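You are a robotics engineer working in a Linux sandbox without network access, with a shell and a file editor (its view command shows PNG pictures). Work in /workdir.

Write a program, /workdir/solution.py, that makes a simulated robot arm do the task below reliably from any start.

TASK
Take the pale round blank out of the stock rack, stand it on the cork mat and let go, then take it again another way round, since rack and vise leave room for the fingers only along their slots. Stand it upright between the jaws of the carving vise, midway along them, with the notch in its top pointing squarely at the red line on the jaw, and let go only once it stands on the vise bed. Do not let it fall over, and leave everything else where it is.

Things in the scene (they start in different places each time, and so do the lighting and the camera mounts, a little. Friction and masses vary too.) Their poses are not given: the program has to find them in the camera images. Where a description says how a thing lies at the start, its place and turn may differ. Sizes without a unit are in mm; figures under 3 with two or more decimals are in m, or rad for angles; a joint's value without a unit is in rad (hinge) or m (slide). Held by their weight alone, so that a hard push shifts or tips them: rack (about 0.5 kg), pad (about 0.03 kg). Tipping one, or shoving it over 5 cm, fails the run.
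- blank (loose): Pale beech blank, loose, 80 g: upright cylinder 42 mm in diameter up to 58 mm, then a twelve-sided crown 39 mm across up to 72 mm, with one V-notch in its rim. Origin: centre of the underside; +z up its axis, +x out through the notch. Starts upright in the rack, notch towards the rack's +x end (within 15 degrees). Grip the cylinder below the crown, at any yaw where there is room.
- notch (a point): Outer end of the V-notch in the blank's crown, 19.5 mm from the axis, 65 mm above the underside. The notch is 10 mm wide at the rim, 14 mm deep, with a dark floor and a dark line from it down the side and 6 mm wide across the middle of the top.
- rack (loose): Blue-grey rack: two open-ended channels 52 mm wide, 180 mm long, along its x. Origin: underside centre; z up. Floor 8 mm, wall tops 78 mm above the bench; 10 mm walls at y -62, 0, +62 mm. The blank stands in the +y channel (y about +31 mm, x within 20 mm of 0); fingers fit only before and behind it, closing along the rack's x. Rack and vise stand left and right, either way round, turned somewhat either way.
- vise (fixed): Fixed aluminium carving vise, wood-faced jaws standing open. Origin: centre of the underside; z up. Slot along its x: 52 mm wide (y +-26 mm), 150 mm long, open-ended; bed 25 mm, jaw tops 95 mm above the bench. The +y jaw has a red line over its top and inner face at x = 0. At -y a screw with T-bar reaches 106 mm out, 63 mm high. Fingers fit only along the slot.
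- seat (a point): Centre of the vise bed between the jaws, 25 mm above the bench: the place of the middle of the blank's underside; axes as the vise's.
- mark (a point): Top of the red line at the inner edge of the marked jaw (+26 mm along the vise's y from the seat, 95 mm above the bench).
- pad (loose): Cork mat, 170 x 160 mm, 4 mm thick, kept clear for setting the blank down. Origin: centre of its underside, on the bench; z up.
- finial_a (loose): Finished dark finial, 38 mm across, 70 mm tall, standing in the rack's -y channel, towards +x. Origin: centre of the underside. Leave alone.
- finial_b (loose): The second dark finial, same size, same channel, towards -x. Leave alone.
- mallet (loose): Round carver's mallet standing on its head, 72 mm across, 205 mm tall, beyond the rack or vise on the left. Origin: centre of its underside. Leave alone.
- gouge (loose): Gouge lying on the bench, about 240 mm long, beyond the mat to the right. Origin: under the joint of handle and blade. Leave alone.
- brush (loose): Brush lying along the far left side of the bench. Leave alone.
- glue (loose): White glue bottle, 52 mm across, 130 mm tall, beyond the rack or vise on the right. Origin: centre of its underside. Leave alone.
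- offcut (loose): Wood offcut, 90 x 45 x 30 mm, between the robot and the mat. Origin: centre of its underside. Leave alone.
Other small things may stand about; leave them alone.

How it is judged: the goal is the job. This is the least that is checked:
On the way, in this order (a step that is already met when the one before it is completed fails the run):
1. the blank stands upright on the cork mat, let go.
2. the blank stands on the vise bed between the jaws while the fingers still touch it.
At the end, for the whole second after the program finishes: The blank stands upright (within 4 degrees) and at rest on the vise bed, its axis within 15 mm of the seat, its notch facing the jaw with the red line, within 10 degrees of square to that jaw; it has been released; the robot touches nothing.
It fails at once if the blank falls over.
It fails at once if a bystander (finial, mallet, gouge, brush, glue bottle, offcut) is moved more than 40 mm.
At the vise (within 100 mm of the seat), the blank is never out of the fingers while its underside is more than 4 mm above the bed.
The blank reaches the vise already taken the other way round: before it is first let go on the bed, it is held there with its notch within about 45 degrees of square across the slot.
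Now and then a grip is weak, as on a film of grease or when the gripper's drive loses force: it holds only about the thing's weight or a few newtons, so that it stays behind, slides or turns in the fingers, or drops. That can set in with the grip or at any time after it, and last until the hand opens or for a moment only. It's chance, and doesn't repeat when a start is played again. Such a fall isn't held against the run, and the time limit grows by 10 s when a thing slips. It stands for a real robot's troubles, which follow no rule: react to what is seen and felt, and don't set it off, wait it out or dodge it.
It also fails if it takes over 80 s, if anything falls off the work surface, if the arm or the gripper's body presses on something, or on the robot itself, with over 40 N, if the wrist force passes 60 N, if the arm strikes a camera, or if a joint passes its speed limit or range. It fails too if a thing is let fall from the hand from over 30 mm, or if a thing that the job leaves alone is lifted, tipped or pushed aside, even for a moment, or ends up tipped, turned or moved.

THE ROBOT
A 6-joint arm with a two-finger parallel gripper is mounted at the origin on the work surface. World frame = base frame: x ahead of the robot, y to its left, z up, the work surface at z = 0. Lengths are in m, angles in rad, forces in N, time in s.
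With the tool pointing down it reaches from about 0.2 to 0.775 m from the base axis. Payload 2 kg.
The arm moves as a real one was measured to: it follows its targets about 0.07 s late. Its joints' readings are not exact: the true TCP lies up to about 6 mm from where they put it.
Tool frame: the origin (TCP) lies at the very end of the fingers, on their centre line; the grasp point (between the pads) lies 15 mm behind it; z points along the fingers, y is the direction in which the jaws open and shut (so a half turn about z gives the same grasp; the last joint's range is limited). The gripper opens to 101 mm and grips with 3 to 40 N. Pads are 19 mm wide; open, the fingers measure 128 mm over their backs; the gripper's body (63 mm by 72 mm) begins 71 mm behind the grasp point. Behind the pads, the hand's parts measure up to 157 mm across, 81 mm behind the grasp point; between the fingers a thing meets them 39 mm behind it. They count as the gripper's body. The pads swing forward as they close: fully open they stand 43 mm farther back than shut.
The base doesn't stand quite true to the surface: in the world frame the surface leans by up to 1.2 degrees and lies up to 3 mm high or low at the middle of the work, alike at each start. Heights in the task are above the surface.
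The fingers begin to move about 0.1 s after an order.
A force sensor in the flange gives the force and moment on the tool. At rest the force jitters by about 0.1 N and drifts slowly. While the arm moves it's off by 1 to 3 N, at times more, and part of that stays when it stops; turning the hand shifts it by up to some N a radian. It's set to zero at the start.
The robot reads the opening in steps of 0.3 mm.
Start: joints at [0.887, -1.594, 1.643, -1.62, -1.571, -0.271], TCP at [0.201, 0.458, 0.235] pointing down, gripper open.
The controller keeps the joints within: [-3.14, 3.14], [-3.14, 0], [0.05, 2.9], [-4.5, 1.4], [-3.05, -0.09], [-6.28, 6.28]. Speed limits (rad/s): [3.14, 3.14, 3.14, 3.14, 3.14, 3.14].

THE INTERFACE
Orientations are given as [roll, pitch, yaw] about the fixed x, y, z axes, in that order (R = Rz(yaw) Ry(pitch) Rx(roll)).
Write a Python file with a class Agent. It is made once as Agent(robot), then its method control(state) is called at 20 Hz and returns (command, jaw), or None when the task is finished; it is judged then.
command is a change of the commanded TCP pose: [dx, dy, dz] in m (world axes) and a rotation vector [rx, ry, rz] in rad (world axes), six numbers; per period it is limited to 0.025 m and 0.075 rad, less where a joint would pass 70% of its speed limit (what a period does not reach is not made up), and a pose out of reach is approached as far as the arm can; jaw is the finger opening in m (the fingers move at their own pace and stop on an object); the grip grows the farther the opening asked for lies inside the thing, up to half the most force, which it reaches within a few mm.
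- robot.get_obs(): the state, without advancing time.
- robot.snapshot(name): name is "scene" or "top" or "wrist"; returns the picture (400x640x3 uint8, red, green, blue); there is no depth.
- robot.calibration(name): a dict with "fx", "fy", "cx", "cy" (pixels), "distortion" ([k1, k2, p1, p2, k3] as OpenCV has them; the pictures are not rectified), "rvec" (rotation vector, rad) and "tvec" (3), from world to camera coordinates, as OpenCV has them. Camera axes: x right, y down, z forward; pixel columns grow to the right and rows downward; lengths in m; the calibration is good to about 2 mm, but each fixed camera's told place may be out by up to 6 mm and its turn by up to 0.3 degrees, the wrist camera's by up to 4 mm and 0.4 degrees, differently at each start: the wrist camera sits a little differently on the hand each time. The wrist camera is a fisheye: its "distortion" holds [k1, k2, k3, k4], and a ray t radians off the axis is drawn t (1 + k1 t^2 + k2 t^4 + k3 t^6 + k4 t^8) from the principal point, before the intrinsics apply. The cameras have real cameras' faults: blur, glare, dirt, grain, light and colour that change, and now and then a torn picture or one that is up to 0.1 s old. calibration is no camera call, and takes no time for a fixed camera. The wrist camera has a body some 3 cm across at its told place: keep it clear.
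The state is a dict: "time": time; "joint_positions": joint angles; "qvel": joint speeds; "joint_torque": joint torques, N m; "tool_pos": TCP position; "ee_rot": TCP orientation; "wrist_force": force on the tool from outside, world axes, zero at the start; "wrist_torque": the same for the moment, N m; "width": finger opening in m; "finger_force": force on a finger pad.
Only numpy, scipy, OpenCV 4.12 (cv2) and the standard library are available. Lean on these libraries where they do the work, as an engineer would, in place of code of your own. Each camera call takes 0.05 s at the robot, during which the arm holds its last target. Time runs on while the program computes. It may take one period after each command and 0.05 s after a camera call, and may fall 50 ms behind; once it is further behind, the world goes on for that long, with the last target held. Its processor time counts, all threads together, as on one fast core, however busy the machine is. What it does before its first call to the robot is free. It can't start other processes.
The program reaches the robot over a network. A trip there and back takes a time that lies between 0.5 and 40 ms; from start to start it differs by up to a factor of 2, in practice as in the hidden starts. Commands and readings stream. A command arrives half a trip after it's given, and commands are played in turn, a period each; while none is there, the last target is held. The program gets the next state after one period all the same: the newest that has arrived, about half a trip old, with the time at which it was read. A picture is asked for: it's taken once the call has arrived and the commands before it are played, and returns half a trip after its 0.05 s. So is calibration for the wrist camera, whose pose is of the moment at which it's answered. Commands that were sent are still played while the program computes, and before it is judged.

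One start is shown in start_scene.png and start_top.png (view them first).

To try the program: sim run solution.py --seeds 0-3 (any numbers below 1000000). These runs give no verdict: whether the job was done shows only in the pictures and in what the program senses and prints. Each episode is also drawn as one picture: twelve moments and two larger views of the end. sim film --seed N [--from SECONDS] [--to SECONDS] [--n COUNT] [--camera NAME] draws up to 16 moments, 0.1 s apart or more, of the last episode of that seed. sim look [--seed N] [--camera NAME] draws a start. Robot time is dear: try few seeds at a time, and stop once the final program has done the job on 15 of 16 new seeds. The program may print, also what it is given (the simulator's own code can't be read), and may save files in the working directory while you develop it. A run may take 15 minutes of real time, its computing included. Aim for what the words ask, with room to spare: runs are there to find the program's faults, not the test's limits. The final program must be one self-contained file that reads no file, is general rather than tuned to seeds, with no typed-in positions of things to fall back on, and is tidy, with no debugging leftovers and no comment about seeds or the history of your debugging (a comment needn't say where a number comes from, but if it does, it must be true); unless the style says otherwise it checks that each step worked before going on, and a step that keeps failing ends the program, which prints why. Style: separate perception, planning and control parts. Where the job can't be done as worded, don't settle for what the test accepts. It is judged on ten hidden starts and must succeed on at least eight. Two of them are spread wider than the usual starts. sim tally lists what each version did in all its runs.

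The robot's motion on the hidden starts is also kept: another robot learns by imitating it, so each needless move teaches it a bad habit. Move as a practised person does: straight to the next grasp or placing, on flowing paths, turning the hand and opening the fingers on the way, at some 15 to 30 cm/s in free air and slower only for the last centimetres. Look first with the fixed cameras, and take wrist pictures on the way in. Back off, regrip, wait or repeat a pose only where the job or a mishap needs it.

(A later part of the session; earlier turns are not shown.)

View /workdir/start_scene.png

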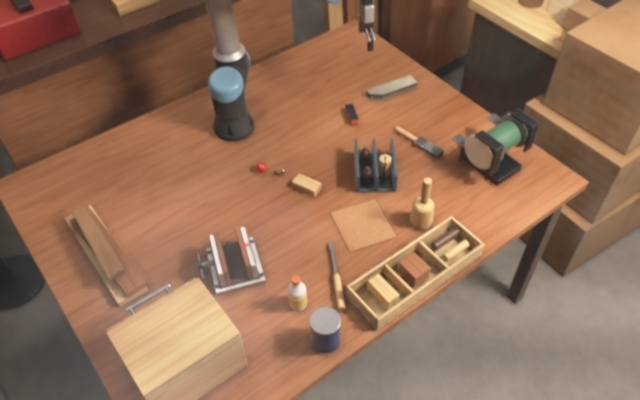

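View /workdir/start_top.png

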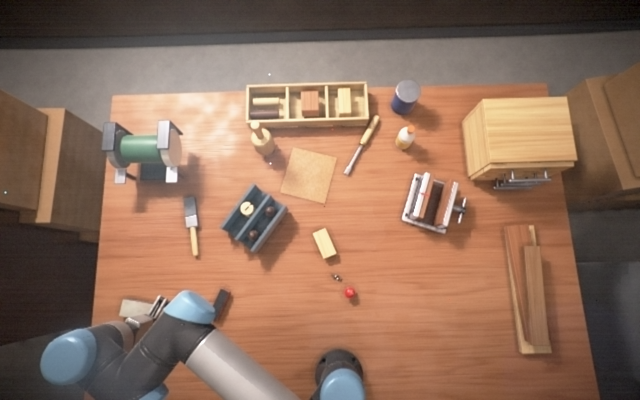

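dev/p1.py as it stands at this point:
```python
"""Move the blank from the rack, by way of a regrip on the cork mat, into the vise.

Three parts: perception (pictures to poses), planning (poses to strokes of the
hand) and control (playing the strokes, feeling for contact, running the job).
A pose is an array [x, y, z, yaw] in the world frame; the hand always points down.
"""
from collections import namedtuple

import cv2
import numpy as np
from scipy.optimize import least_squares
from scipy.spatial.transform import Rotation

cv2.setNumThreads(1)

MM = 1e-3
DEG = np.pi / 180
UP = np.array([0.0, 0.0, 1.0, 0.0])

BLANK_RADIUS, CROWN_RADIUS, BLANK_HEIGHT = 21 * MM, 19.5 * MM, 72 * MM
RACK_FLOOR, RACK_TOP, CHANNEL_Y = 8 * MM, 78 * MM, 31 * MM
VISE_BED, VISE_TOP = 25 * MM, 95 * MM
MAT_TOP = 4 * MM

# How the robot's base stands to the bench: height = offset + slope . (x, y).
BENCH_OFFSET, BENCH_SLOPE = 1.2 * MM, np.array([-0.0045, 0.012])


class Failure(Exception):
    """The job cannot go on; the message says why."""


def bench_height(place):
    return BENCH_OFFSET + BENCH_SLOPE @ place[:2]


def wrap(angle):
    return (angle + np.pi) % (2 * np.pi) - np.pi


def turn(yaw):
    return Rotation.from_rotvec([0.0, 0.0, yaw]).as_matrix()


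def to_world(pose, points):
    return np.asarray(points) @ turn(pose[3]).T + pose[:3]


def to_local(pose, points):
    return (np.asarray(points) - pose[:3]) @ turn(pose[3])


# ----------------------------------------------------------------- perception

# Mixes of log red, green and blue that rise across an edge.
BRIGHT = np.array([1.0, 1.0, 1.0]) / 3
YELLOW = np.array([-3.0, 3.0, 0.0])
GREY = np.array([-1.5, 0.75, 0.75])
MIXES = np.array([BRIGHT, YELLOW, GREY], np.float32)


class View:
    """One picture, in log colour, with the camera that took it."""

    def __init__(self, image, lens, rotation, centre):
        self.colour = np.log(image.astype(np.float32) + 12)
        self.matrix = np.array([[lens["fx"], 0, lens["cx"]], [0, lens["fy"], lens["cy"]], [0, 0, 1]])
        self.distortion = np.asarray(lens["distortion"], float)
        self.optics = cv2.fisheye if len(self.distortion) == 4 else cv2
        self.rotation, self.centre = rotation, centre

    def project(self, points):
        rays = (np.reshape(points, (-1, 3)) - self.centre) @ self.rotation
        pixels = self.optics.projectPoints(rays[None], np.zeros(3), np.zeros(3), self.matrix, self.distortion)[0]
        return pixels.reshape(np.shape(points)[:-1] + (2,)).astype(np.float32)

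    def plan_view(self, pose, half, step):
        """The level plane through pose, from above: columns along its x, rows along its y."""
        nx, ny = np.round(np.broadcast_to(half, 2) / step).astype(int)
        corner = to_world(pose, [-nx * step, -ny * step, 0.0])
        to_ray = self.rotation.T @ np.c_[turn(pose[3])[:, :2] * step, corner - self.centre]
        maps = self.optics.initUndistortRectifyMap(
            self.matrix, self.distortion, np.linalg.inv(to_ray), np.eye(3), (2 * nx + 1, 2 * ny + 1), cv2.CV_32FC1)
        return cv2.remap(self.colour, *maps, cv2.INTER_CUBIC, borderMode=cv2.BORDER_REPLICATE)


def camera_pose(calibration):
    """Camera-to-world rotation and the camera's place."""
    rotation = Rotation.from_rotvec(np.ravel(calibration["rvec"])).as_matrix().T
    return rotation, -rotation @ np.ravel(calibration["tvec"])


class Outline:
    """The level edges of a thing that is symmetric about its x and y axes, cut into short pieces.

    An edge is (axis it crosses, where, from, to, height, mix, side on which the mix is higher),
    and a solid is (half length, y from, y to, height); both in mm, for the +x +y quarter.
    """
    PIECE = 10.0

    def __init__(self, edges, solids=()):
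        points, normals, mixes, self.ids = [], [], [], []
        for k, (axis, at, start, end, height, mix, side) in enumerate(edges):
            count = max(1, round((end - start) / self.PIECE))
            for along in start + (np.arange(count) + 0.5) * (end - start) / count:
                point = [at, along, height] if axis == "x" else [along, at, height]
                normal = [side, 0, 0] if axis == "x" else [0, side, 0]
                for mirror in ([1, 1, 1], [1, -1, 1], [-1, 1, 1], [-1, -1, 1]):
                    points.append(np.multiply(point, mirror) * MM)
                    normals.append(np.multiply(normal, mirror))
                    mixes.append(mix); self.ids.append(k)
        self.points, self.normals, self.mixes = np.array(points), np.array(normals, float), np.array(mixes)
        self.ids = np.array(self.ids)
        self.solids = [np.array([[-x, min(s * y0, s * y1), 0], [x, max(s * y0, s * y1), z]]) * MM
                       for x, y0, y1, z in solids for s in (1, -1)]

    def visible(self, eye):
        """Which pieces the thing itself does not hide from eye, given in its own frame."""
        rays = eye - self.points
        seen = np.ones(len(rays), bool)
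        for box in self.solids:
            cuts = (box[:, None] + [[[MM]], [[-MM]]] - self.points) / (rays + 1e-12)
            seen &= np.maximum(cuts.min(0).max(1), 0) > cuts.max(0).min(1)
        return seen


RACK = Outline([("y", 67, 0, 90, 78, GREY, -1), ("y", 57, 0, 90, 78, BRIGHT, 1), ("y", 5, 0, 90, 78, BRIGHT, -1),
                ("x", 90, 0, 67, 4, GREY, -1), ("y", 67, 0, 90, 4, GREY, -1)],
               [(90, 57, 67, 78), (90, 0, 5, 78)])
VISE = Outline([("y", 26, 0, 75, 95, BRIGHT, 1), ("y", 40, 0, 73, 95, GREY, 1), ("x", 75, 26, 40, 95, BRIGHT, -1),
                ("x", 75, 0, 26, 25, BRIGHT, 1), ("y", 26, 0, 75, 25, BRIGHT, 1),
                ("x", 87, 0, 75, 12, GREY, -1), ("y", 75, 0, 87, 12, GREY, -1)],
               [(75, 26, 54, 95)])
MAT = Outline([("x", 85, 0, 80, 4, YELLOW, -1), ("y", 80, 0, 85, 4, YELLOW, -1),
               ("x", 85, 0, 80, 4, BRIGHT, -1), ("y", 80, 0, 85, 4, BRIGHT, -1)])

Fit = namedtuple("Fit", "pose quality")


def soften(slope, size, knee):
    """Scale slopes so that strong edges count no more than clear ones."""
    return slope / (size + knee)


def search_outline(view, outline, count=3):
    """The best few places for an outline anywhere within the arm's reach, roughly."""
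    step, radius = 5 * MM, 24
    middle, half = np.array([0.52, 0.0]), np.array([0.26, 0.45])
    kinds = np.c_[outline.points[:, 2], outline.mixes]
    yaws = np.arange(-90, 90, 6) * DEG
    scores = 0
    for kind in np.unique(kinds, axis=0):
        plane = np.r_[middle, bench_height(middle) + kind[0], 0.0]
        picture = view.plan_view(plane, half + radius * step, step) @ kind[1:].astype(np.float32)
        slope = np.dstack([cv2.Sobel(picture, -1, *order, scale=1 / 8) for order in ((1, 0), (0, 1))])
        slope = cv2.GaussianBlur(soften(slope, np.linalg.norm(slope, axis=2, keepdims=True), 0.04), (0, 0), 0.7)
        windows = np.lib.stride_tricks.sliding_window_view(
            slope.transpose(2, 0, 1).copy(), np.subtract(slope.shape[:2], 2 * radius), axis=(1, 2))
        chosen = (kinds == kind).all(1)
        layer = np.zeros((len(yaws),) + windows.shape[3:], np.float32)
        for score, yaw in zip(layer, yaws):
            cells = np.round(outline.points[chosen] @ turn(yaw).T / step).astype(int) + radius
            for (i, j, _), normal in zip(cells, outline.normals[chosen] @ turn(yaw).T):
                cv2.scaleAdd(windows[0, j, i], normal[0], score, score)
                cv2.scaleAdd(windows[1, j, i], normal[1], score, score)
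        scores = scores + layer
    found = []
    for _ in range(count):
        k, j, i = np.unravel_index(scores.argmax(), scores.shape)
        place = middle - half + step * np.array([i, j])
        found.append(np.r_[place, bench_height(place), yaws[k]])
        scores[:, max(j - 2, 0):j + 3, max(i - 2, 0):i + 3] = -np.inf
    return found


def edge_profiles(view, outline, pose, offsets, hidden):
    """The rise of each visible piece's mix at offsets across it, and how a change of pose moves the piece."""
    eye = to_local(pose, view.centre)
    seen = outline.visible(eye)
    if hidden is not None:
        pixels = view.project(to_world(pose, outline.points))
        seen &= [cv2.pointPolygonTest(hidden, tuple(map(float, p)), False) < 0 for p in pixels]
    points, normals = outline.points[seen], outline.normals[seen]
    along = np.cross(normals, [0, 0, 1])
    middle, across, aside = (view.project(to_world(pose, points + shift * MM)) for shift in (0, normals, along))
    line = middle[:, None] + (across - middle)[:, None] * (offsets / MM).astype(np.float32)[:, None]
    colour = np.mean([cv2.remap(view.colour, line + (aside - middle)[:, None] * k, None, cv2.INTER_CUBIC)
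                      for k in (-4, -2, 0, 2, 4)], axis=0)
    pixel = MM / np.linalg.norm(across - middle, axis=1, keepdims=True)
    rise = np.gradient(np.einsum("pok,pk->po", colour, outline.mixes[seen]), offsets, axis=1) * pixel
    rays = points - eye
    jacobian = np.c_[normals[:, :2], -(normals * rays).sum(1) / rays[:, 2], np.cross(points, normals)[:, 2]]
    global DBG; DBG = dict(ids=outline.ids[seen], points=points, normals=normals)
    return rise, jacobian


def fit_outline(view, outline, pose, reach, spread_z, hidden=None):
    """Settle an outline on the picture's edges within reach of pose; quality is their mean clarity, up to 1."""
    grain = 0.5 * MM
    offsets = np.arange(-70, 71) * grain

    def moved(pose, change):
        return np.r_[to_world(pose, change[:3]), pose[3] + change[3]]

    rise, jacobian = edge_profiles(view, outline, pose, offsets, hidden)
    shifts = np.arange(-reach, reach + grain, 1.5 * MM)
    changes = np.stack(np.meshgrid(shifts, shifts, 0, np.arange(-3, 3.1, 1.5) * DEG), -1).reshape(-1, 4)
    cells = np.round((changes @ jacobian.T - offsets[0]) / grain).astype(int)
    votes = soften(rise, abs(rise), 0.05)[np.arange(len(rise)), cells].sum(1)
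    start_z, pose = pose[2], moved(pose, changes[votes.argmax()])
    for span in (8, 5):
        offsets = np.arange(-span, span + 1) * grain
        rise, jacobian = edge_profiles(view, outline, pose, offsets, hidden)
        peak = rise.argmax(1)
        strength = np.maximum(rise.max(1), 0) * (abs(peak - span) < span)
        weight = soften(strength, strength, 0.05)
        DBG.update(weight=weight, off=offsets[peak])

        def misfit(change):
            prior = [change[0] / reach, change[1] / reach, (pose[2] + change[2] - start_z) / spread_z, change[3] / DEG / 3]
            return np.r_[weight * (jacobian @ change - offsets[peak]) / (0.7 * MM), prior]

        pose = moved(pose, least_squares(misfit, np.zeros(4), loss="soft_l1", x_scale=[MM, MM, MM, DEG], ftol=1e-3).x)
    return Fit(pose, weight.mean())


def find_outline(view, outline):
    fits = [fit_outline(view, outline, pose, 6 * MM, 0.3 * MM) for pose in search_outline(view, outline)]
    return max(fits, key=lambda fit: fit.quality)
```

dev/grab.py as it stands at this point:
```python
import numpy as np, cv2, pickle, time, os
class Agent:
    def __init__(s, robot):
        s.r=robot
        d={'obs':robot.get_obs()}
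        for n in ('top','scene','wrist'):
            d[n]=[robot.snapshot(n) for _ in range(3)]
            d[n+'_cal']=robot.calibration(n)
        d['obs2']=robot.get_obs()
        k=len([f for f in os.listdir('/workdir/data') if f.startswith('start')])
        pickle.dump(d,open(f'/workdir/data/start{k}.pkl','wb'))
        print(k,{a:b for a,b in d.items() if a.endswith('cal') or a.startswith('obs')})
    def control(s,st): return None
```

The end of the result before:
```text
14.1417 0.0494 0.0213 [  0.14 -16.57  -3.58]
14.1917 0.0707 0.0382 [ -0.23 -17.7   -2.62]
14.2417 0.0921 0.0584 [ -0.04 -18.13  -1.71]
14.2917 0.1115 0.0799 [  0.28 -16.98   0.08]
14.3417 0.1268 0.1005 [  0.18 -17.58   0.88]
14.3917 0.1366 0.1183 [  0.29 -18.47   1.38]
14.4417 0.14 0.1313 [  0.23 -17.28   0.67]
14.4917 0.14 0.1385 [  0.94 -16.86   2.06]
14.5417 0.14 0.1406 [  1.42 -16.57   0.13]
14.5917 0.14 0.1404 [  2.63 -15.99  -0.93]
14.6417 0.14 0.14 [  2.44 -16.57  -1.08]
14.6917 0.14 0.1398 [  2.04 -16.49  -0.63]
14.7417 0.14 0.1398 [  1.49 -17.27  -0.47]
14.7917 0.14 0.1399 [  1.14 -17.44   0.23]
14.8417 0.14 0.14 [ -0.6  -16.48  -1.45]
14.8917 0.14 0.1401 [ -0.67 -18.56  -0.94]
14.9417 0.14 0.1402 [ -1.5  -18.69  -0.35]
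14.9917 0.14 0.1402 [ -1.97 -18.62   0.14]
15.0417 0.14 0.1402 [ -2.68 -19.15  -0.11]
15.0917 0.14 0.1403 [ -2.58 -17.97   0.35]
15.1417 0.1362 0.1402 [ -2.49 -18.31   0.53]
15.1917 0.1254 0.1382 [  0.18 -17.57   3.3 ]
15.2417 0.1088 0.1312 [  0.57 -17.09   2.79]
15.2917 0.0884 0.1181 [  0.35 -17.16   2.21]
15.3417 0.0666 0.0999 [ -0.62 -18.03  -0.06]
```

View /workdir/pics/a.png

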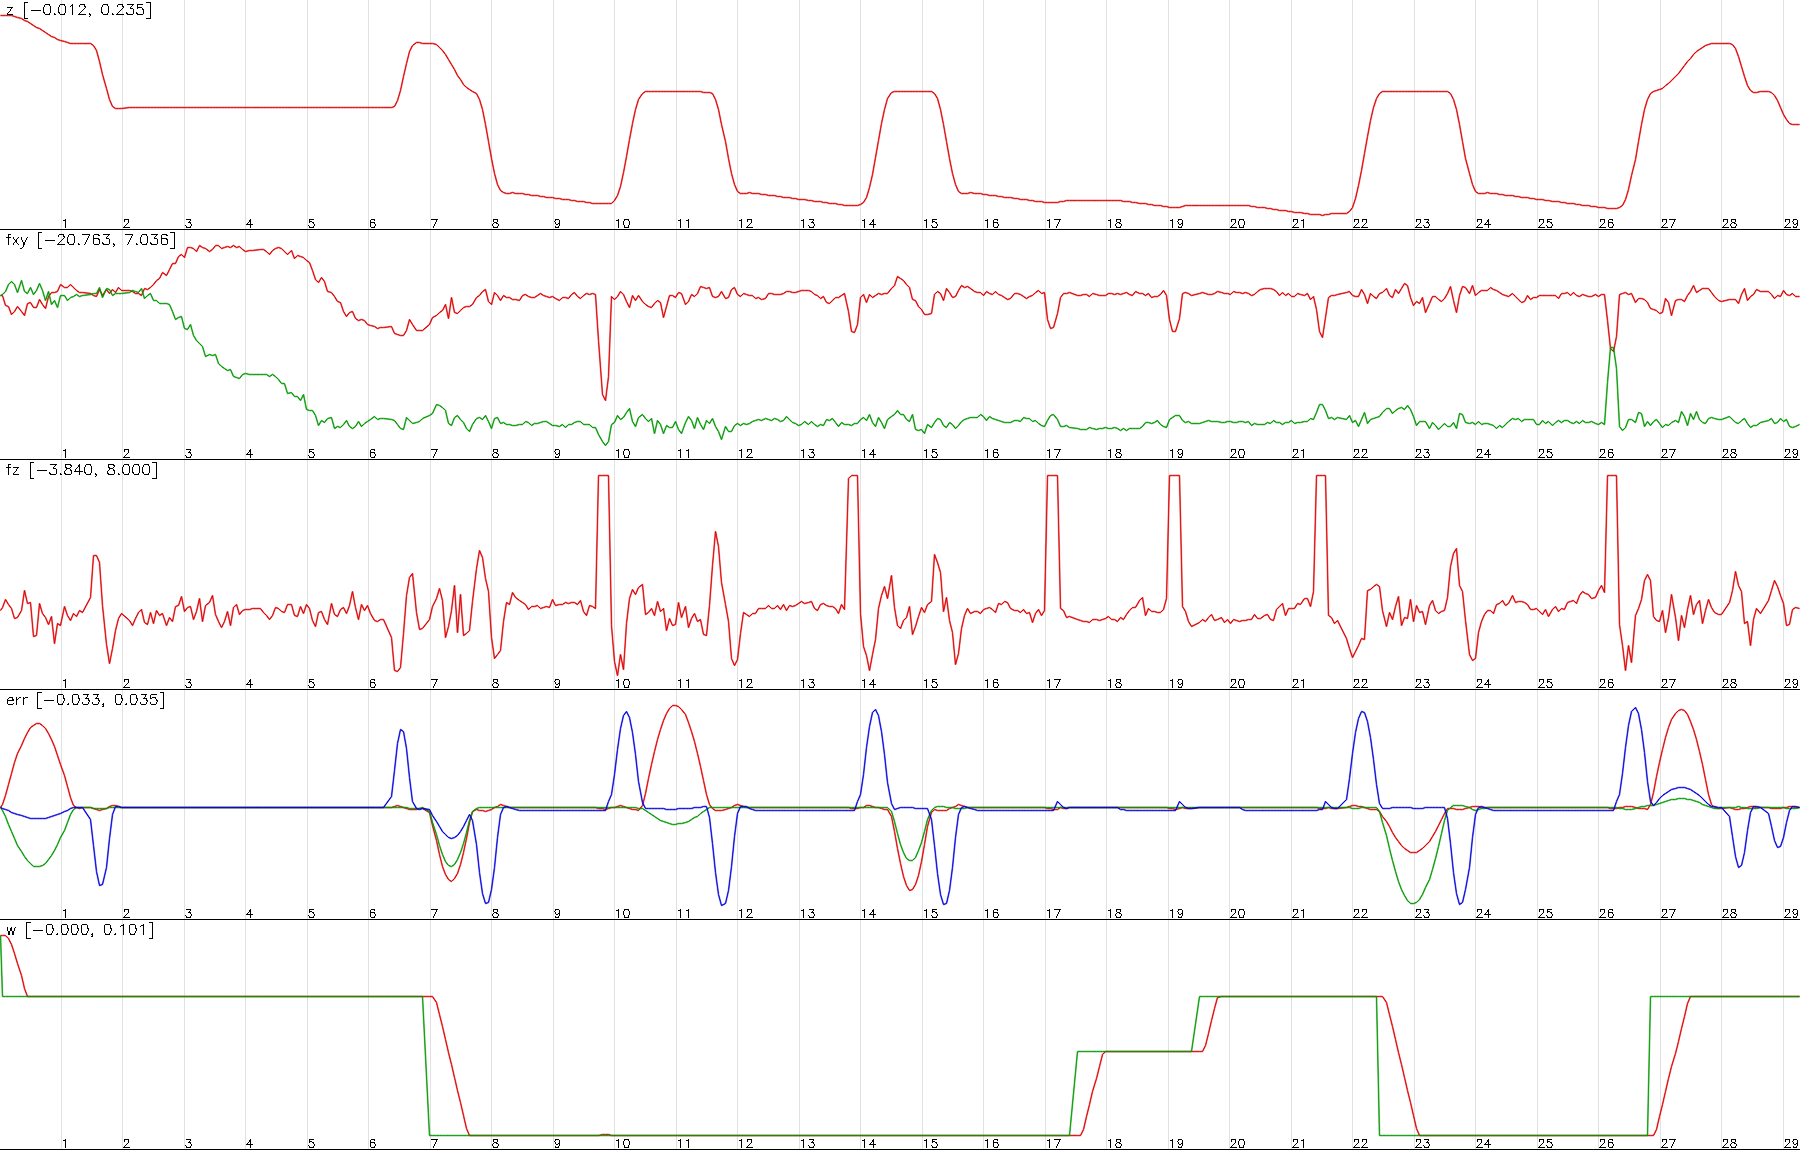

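```bash
cd /workdir; python3 - <<'E'
s=open('dev/p1.py').read()
s=s.replace("def search_outline(view, outline, count=3):","def search_outline(view, outline, taken, count=3):")
s=s.replace("""    found = []
    for _ in range(count):""","""    for pose in taken:
        x, y = np.meshgrid(*(step * np.arange(n) for n in scores.shape[:0:-1]))
        offset = pose[:2] - (middle - half)
        scores[:, np.hypot(x - offset[0], y - offset[1]) < 0.13] = -np.inf
    found = []
    for _ in range(count):""")
s=s[:s.index("def find_outline")]
s+='''def find_outline(view, outline, taken=()):
    fits = [fit_outline(view, outline, pose, 6 * MM, 0.3 * MM) for pose in search_outline(view, outline, taken)]
    return max(fits, key=lambda fit: fit.quality)


def slopes(picture):
    return np.dstack([cv2.Sobel(picture, -1, *order, scale=1 / 8) for order in ((1, 0), (0, 1))])


def crown_picture(yaw, step, radius):
    """The blank's top from above: a pale disc with the dark line and the notch."""
    fine = 4
    axis = (np.arange((2 * radius + 1) * fine) - ((2 * radius + 1) * fine - 1) / 2) * step / fine
    x, y = np.meshgrid(axis, axis)
    u, v = x * np.cos(yaw) + y * np.sin(yaw), y * np.cos(yaw) - x * np.sin(yaw)
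    pale = (np.hypot(u, v) < CROWN_RADIUS) & ~((abs(u) < 8 * MM) & (abs(v) < 2 * MM)) & ~(abs(v) < (u - 11 * MM) * 0.6)
    picture = cv2.resize(pale.astype(np.float32), (2 * radius + 1,) * 2, interpolation=cv2.INTER_AREA)
    return cv2.GaussianBlur(picture, (0, 0), 0.8 * MM / step)


CROWN_YAWS = np.arange(0, 360, 10) * DEG
CROWNS = [slopes(crown_picture(yaw, MM, 23)) for yaw in CROWN_YAWS]


def fit_blank(view, pose, reach):
    """The upright blank within reach of pose, from its top."""
    top = np.r_[pose[:2], pose[2] + BLANK_HEIGHT, 0.0]
    slope = slopes(view.plan_view(top, reach + 23 * MM, MM) @ BRIGHT.astype(np.float32))
    slope = soften(slope, np.linalg.norm(slope, axis=2, keepdims=True), 0.03)
    scores = np.array([cv2.matchTemplate(slope, crown, cv2.TM_CCORR) for crown in CROWNS])
    k, j, i = np.unravel_index(scores.argmax(), scores.shape)
    shift = (np.array([i, j]) - scores.shape[1] // 2) * MM
    a, b, c = scores[[k - 1, k, (k + 1) % len(CROWNS)], j, i]
    yaw = CROWN_YAWS[k] + 10 * DEG * (a - c) / (2 * (a - 2 * b + c))
    return Fit(np.r_[pose[:2] + shift, pose[2], wrap(yaw)], b / np.linalg.norm(CROWNS[k], axis=2).sum())
'''
open('dev/p1.py','w').write(s)
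E
cat > dev/c1.py <<'E'
import sys;sys.path.insert(0,'/workdir/dev')
E
cat dev/p1.py > dev/v1.py; cat >> dev/v1.py <<'E'


import pickle, os
PERIOD=.05
def profile(delta, speed):
    travel = max(np.linalg.norm(delta[:3]) / speed, abs(delta[3]) / 1.35) / PERIOD
    ramp = int(np.clip(np.ceil(2.8 * np.sqrt(travel * speed / .28)), 3, 8))
    shape = np.convolve(np.ones(max(1, int(np.ceil(travel)))), np.hanning(ramp + 2)[1:-1])
    return np.outer(shape / shape.sum(), delta)

class Agent:
    def __init__(s, robot):
        s.r=robot; s.st=robot.get_obs(); s.target=np.r_[s.st['tool_pos'],s.st['ee_rot'][2]]; s.jaw=.101
        s.plan=np.zeros((0,4)); s.shots=[]; s.log=[]; s.g=s.run()
        s.lens=robot.calibration('wrist'); R,c=camera_pose(s.lens); T=Rotation.from_euler('xyz',s.st['ee_rot']).as_matrix()
        s.mount=(T.T@R,T.T@(c-s.st['tool_pos']))
    @property
    def goal(s): return s.target+s.plan.sum(0)
    def add(s,delta,at=0,speed=.28):
        p=profile(np.array(delta,float),speed); at=max(at,0); n=at+len(p)
        if n>len(s.plan): s.plan=np.r_[s.plan,np.zeros((n-len(s.plan),4))]
        s.plan[at:n]+=p; return n
    def control(s,st):
        s.st=st; s.log.append((st,s.target.copy(),s.jaw))
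        if next(s.g,'end')=='end':
            k=len([f for f in os.listdir('/workdir/data') if f.startswith('v1_')])
            pickle.dump((s.shots,s.log,s.info),open(f'/workdir/data/v1_{k}.pkl','wb')); return None
        d=s.plan[0] if len(s.plan) else np.zeros(4); s.plan=s.plan[1:]; s.target=s.target+d
        return np.r_[d[:3],0,0,d[3]],s.jaw
    def play(s,left=0):
        while len(s.plan)>left: yield
    def wait(s,n):
        for _ in range(n): yield
    def look(s,name):
        a=s.st; im=s.r.snapshot('wrist'); b=s.r.get_obs()
        f=np.clip(1-.05/(b['time']-a['time']+1e-6),0,1)
        pos=a['tool_pos']+f*(b['tool_pos']-a['tool_pos']); T=Rotation.from_euler('xyz',b['ee_rot']).as_matrix()
        hand=np.r_[pos,b['ee_rot'][2]]
        s.shots.append((name,im,s.lens,T@s.mount[0],pos+T@s.mount[1],hand,a,b))
        return View(im,s.lens,T@s.mount[0],pos+T@s.mount[1]),hand
    def transit(s,goal,rise_to,clear):
        g=s.goal; at=0
        if rise_to>g[2]:
            s.add(UP*(rise_to-g[2])); at=int(np.argmax(s.target[2]+np.cumsum(s.plan[:,2])>=clear))
        d=goal-s.goal; n=s.add(d*[1,1,0,1],at)
        if abs(d[2])>1e-4: s.add(d*UP,n-max(7,len(profile(d*UP,.28))-4) if goal[2]>.09 else n-8)
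    def touch(s,name):
        yield from s.wait(2)
        f0=s.st['wrist_force'][2]
        for _ in range(35):
            if s.st['wrist_force'][2]-f0>2.5: break
            s.plan=np.array([[0,0,-.0004,0]]); yield
        print(name,s.st['tool_pos'].round(4),'over bench',s.st['tool_pos'][2]-bench_height(s.target),s.st['wrist_force'][2]-f0)
        s.plan=np.array([[0,0,s.st['tool_pos'][2]+.0001-s.target[2],0]]); yield
    def run(s):
        cal=s.r.calibration('top'); ims=[s.r.snapshot('top') for _ in range(3)]
        s.info=dict(cal=cal,ims=ims,scene=s.r.snapshot('scene'),scal=s.r.calibration('scene'))
        v=View(np.median(ims,0),cal,*camera_pose(cal))
        rack=find_outline(v,RACK).pose; vise=find_outline(v,VISE,[rack]).pose; mat=find_outline(v,MAT,[rack,vise]).pose
        f=fit_blank(v,np.r_[to_world(rack,[0,CHANNEL_Y,RACK_FLOOR]),0],.06); b=f.pose
        s.info.update(rack=rack,vise=vise,mat=mat,blank=b)
        print('rack',rack.round(3),'vise',vise.round(3),'mat',mat.round(3),'blank',b.round(3),f.quality,s.r.get_obs()['time'])
        s.jaw=.064
        s.transit(np.r_[b[:2],b[2]+.095,rack[3]-90*DEG],0,0)
        yield from s.play(8); s.look('rack_moving'); yield from s.play(); yield from s.wait(2)
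        v,h=s.look('rack'); f=fit_blank(v,b,.015); print('wrist blank',(f.pose-b).round(4),f.quality); b=f.pose; s.info['b1']=b
        s.add(np.r_[b[:2]-s.goal[:2],0,0]); s.add(UP*(b[2]+.028-s.goal[2]),2,.15); yield from s.play(); yield from s.wait(1)
        s.look('pre1'); s.jaw=.032; yield from s.wait(10); print('grip',s.st['width'],s.st['finger_force'])
        s.look('held1')
        d=wrap(b[3]-s.goal[3]-np.pi); al=(s.goal[3]+vise[3]-90*DEG-d)/2
        s.transit(np.r_[mat[:2],mat[2]+.004+.028+.006,al],.16,.115)
        yield from s.play(14); s.look('carry1'); yield from s.play(); yield from s.touch('mat')
        s.look('onmat'); s.jaw=.064; yield from s.wait(7); s.look('free')
        s.add([0,0,0,d]); yield from s.play(); yield from s.wait(1); s.look('pre2')
        s.jaw=.032; yield from s.wait(10); print('grip',s.st['width'],s.st['finger_force']); s.look('held2')
        s.transit(np.r_[vise[:2],vise[2]+.148,vise[3]-90*DEG],.16,.09)
        yield from s.play(8); s.look('vise_moving'); yield from s.play(); yield from s.wait(2)
        v,h=s.look('vise')
        pts=[[x,y,z] for x in(-.021,.021) for y,z in((-.02,-.028),(.02,-.028),(-.036,.003),(.036,.003),(-.055,.055),(.055,.055))]
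        hid=cv2.convexHull(v.project(to_world(h,pts)))
        f=fit_outline(v,VISE,vise,.012,.004,hid); print('wrist vise',(f.pose-vise).round(4),f.quality); vise=f.pose
        f=fit_blank(v,h-UP*.028,.01); print('in hand',to_local(h,f.pose[:3]).round(4),wrap(f.pose[3]-h[3])/DEG,f.quality)
        s.add(np.r_[vise[:2]-f.pose[:2],0,vise[3]-90*DEG-s.goal[3]]); yield from s.play(); yield from s.wait(2); s.look('vise2')
        s.add(UP*-.035,0,.03); f0=s.st['wrist_force'][2]
        while len(s.plan):
            if s.st['wrist_force'][2]-f0>6: print('HIT'); s.plan=np.array([[0,0,.005,0]]); yield; return
            yield
        s.add(UP*(bench_height(vise)+.025+.028+.007-s.goal[2]),0,.15); yield from s.play(); yield from s.touch('vise')
        s.look('seated'); s.jaw=.06; yield from s.wait(7); s.look('released'); s.add(UP*.09); yield from s.play(); yield from s.wait(2); s.look('end')
E
sim run dev/v1.py --seeds 0-3
```

```text
seed 0: ran (20.07 s, 0.36 s of it while the program computed)
  peaks (forces smoothed over 0.04 s; joint_speed as a share of its limit): {'wrist_N': 8.64, 'joint_speed': 0.42}
  printed:
    rack [ 0.626 -0.313 -0.005 -0.002] vise [ 0.469  0.259  0.002 -0.489] mat [ 0.499  0.001 -0.001  0.061] blank [ 0.639 -0.281  0.003  0.234] 0.7629086 0.625
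    wrist blank [-0.009   0.003   0.     -0.0443] 0.50902605
    grip 0.041151 19.449919760227203
    mat [0.4987 0.0008 0.0308] over bench 0.03186459512641843 7.042616961077825
    grip 0.04147 17.804036736488342
    wrist vise [-0.0077 -0.0022 -0.0015  0.0241] 0.7510914568610781
    in hand [-0.0018 -0.0009 -0.028 ] -178.32086028441074 0.47185427
    vise [0.461  0.2547 0.055 ] over bench 0.05279944299438176 7.4659435086866885
seed 1: ran (19.39 s, 0.23 s of it while the program computed)
  peaks (forces smoothed over 0.04 s; joint_speed as a share of its limit): {'wrist_N': 6.15, 'joint_speed': 0.48}
  printed:
    rack [ 0.541  0.335  0.003 -0.275] vise [ 0.554 -0.299 -0.005  0.452] mat [ 0.669  0.096 -0.003  0.278] blank [ 0.532  0.37   0.011 -0.358] 0.77949625 0.5167
    wrist blank [ 0.005  -0.011   0.     -0.0099] 0.74942106
    grip 0.041151 19.25190567970276
    mat [0.6695 0.0957 0.0317] over bench 0.03238507897118201 6.054555632663481
    grip 0.041151 18.884312510490417
    wrist vise [ 0.003  -0.0078 -0.004   0.0166] 0.7993509504032316
    in hand [ 0.0008  0.004  -0.028 ] -176.19984294706435 0.531183
    vise [ 0.5533 -0.3077  0.0492] over bench 0.05415208660964148 3.8121376961817246
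seed 2: ran (20.07 s, 0.39 s of it while the program computed)
  peaks (forces smoothed over 0.04 s; joint_speed as a share of its limit): {'wrist_N': 6.2, 'joint_speed': 0.42}
  printed:
    rack [ 0.476  0.16   0.001 -0.096] vise [ 0.569 -0.31  -0.005  0.2  ] mat [ 0.499 -0.069 -0.002 -0.   ] blank [ 0.522  0.188  0.009 -1.775] 0.7673857 0.6667
    wrist blank [-0.01   -0.002   0.      0.0282] 0.71140546
    grip 0.041151 18.52340430021286
    mat [ 0.4995 -0.0691  0.0309] over bench 0.032740213570761 5.445270412854292
    grip 0.041151 18.04960459470749
    wrist vise [-0.013   0.0012 -0.0043  0.0161] 0.717780604780778
    in hand [-0.0012 -0.0008 -0.028 ] 177.3432334712741 0.60134846
    vise [ 0.5569 -0.31    0.0492] over bench 0.054221783394421824 3.5543555078181406
seed 3: ran (19.37 s, 0.22 s of it while the program computed)
  peaks (forces smoothed over 0.04 s; joint_speed as a share of its limit): {'wrist_N': 5.58, 'joint_speed': 0.44}
  printed:
    rack [ 0.379  0.26   0.003 -0.338] vise [ 0.559 -0.291 -0.005  0.078] mat [ 0.607  0.012 -0.002  0.233] blank [ 0.378  0.293  0.011 -0.337] 0.78054446 0.4833
    wrist blank [-0.003   0.      0.     -0.0079] 0.7228617
    grip 0.04147 18.075555860996246
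    mat [0.6066 0.0124 0.0309] over bench 0.03229687255113622 3.831426640662393
    grip 0.041151 18.53080451488495
    wrist vise [-0.0055  0.0026 -0.0043  0.0275] 0.7425951327253016
    in hand [ 0.001  -0.0001 -0.028 ] 177.94501482345842 0.61593807
    vise [ 0.5534 -0.2873  0.0491] over bench 0.053801767168297675 3.583849086135152
seed 0 drawn, picture: /workdir/pics/film_7_0.png
seed 1 drawn, picture: /workdir/pics/film_7_1.png
seed 2 drawn, picture: /workdir/pics/film_7_2.png
seed 3 drawn, picture: /workdir/pics/film_7_3.png
4 run
```

View /workdir/pics/film_7_1.png

```bash
cd /workdir; python3 -c "
import pickle,cv2,numpy as np
rows=[]
for k in range(4):
    sh,log,info=pickle.load(open(f'data/v1_{k}.pkl','rb'))
    d={s[0]:s for s in sh}
    rows.append(np.hstack([cv2.resize(d[n][1][150:270,280:400,::-1],None,fx=2.6,fy=2.6,interpolation=cv2.INTER_CUBIC) for n in('pre1','carry1','pre2','vise','seated','end')]))
cv2.imwrite('pics/a.png',np.vstack(rows))"
```

View /workdir/pics/a.png

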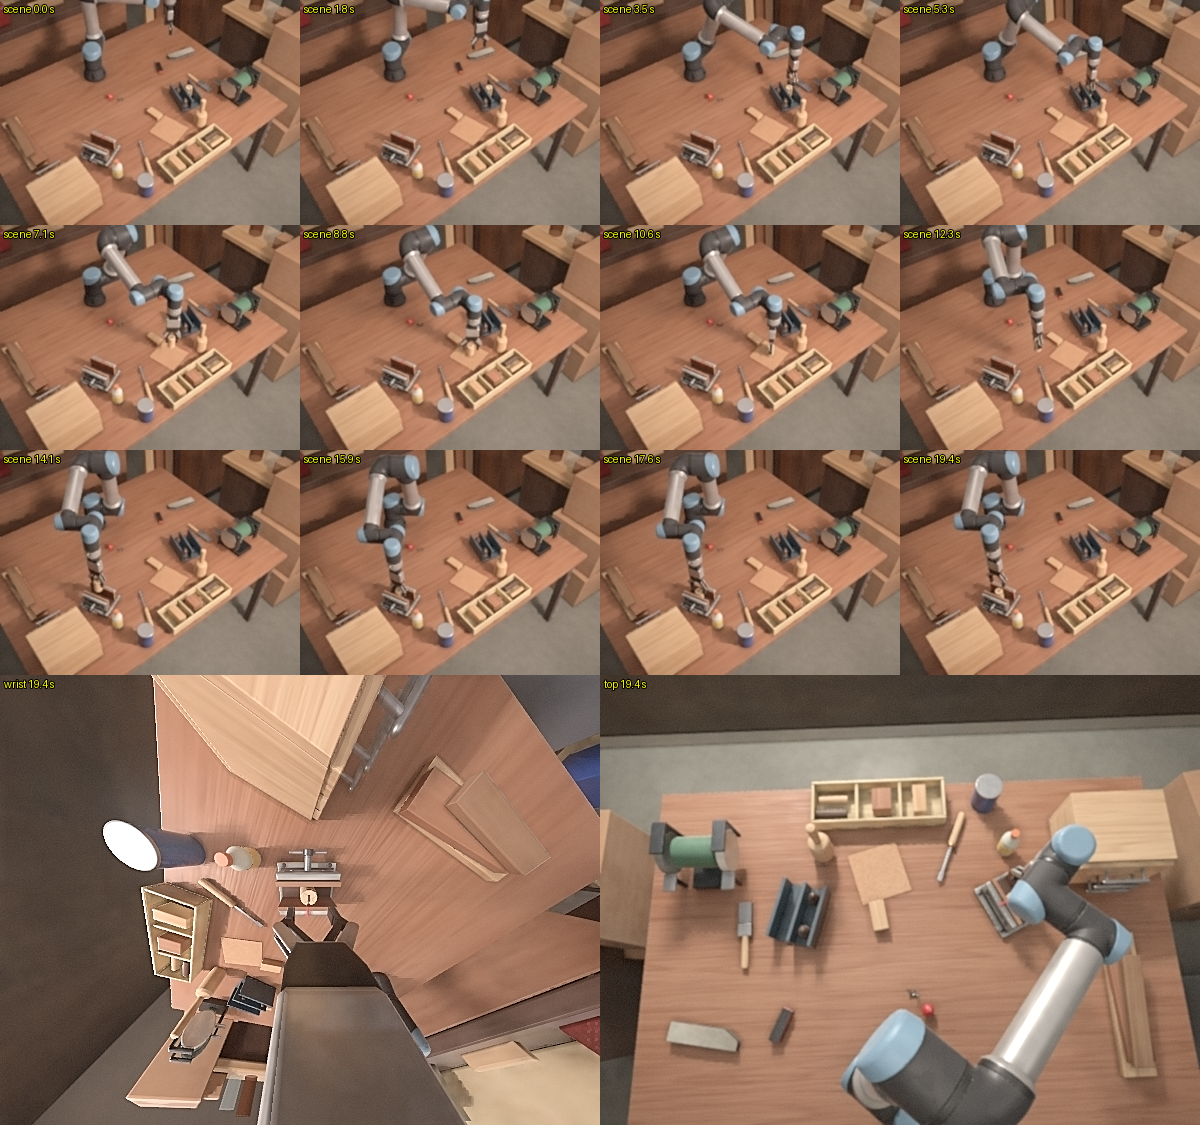

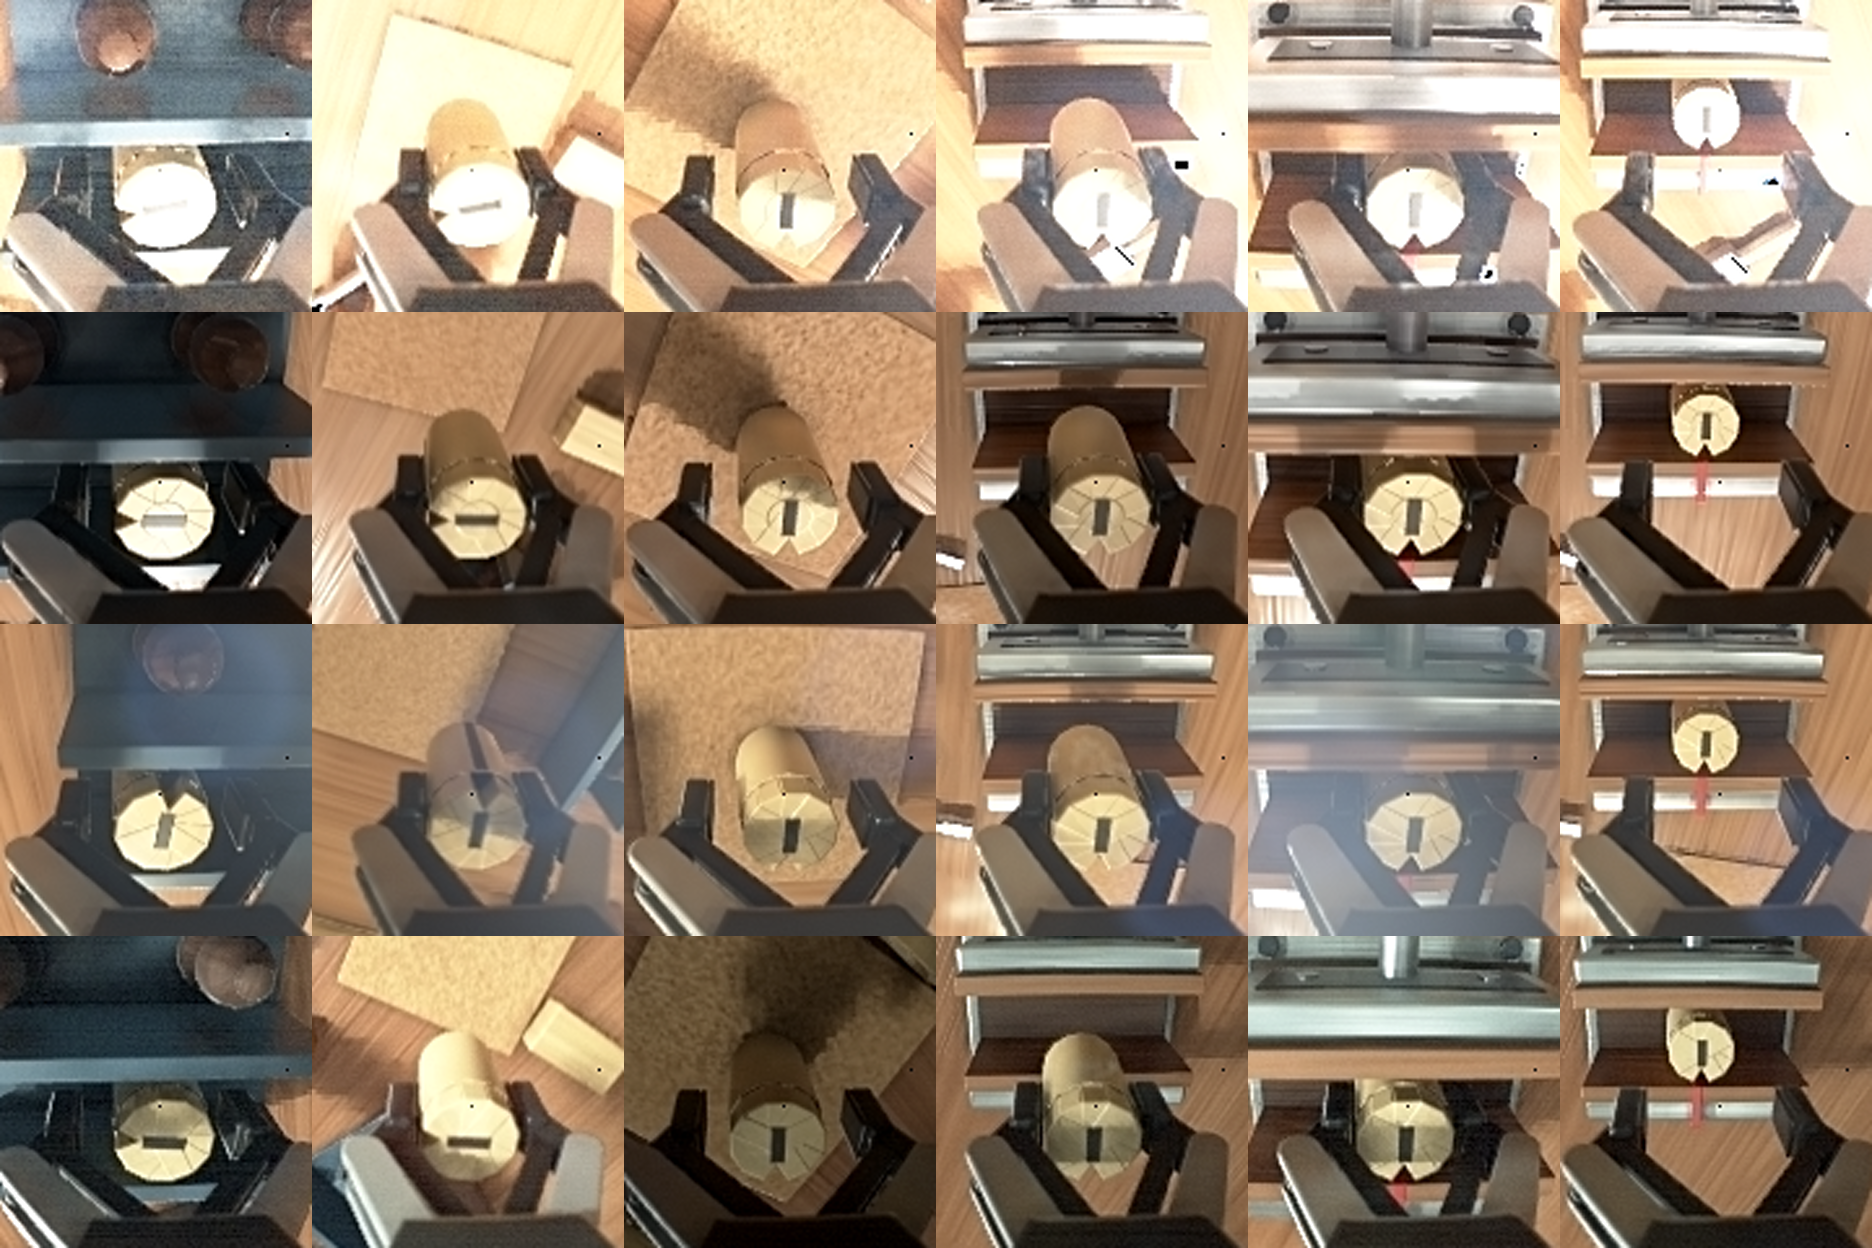

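```bash
cd /workdir; cat > dev/t2.py <<'E'
import sys,pickle,time;sys.path.insert(0,'dev')
import p1
from p1 import *
np.set_printoptions(precision=1,suppress=True,linewidth=150)
tiles=[];crowns=[]
for k in range(4):
    sh,log,info=pickle.load(open(f'data/v1_{k}.pkl','rb'))
    for name,im,lens,R,c,h,a,b in sh:
        v=View(im,lens,R,c)
        if name in('vise_moving','vise','vise2','end','seated'):
            pts=[[x,y,z] for x in(-.021,.021) for y,z in((-.02,-.028),(.02,-.028),(-.036,.003),(.036,.003),(-.055,.055),(.055,.055))]
            hid=cv2.convexHull(v.project(to_world(h,pts)));t=time.process_time()
            f=fit_outline(v,VISE,info['vise'],.015,.004,hid);D=p1.DBG;t=time.process_time()-t
            res=[np.median((D['off']*np.sign((D['normals']*D['points']).sum(1)))[(D['ids']==i)&(D['weight']>.4)])*1e3 if ((D['ids']==i)&(D['weight']>.4)).any() else np.nan for i in range(7)]
            print(k,name.ljust(12),(f.pose-info['vise'])/[MM,MM,MM,DEG],'q%.2f'%f.quality,np.array(res),'%.3f'%t)
            if name in('vise','end'):
                o=cv2.resize(im[100:260,240:420,::-1],None,fx=2.6,fy=2.6,interpolation=cv2.INTER_CUBIC)
                for p,w in zip(v.project(to_world(f.pose,D['points'])),D['weight']):cv2.circle(o,tuple(((p-[240,100]+.5)*2.6).astype(int).tolist()),1,(0,255,0) if w>.4 else (0,0,255),-1)
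                tiles.append(o)
        if name in('held1','carry1','pre2','held2','vise') and k>0:
            f=fit_blank(v,h-UP*.028,.01);p=np.exp(v.plan_view(f.pose+UP*.072,.028,.0001));crowns.append(p/np.median(p[180:380,180:380]))
cv2.imwrite('pics/a.png',np.vstack([np.hstack(tiles[0::2]),np.hstack(tiles[1::2])]))
m=(np.mean(crowns,0)*170).clip(0,255).astype('u1')[...,::-1].copy()
for i in range(30,560,50):cv2.line(m,(i,0),(i,8),(255,0,0));cv2.line(m,(0,i),(8,i),(255,0,0))
cv2.circle(m,(280,280),195,(0,0,255))
cv2.imwrite('pics/b.png',m)
E
OPENBLAS_NUM_THREADS=1 python3 dev/t2.py
```

View /workdir/pics/a.png

View /workdir/pics/b.png

```text
0 vise_moving  [-12.4  -4.1   0.2   2.1] q0.49 [-1.8  0.2  nan  nan -2.   0.   0. ] 0.008
0 vise         [-7.7 -2.2 -1.5  1.4] q0.75 [-0.5  0.5  0.  -0.5  1.  -0.8  0.5] 0.009
0 vise2        [-8.1 -2.  -1.8  1.5] q0.75 [-0.5  1.   0.5  0.   1.5 -0.5  0.5] 0.008
0 seated       [-9.4 -2.3 -1.6  1.4] q0.53 [-1.   1.   0.   0.8  nan -0.5  0. ] 0.008
0 end          [-8.4 -2.1 -1.3  1.7] q0.72 [-0.5  1.   0.   0.   1.  -1.   0.5] 0.008
1 vise_moving  [-1.1  1.9 -5.9  3.4] q0.69 [-1.  -1.  -0.2  0.5  1.  -0.5  1.5] 0.017
1 vise         [-5.6  2.6 -4.3  1.6] q0.74 [ 0.   1.  -0.8  1.   2.  -1.   0. ] 0.011
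1 vise2        [-4.8  2.6 -2.8  1.7] q0.74 [ 0.   1.  -0.2  0.5  1.  -1.  -0.5] 0.012
1 seated       [-5.6  2.4 -2.7  1. ] q0.59 [-0.2  1.   0.5  1.   1.  -0.5  0. ] 0.011
1 end          [-5.   2.7 -3.1  1.4] q0.68 [ 0.   1.  -0.5  0.5  1.5 -1.  -0.5] 0.011
2 vise_moving  [-16.7   0.2  -4.2  -2.2] q0.65 [-0.2 -0.2 -2.   0.5  0.5 -0.5  1. ] 0.017
2 vise         [-13.    1.2  -4.3   0.9] q0.72 [-0.2  1.   1.5  0.8  0.5 -1.  -0.5] 0.012
2 vise2        [-12.5   1.5  -4.5   0.9] q0.74 [ 0.   0.5  1.   0.5  1.  -1.  -0.8] 0.012
2 seated       [-11.8   2.   -2.3   0.5] q0.38 [ 0.8  0.   0.   0.5  nan  0.  -0.5] 0.011
2 end          [-12.8   1.4  -4.5   1.1] q0.75 [ 0.   1.   1.   0.5  0.  -0.8 -0.5] 0.013
3 vise_moving  [  7.7 -10.8  -2.5   2.9] q0.72 [-0.5  0.  -0.5  0.2  nan  0.   0.5] 0.011
3 vise         [ 3.  -7.8 -4.   1. ] q0.80 [ 0.   0.2  1.5  0.8 -0.5 -0.5 -1. ] 0.008
3 vise2        [ 3.  -8.1 -2.5  1.1] q0.76 [-0.2  0.5  0.2  0.5  0.  -0.5 -0.5] 0.009
3 seated       [ 3.  -7.5 -2.7  0.7] q0.68 [ 0.   0.5  1.   0.5  0.5  0.  -0.5] 0.008
3 end          [ 2.9 -7.6 -3.2  0.9] q0.81 [ 0.   1.5  1.   0.5  0.   0.  -1. ] 0.008
```

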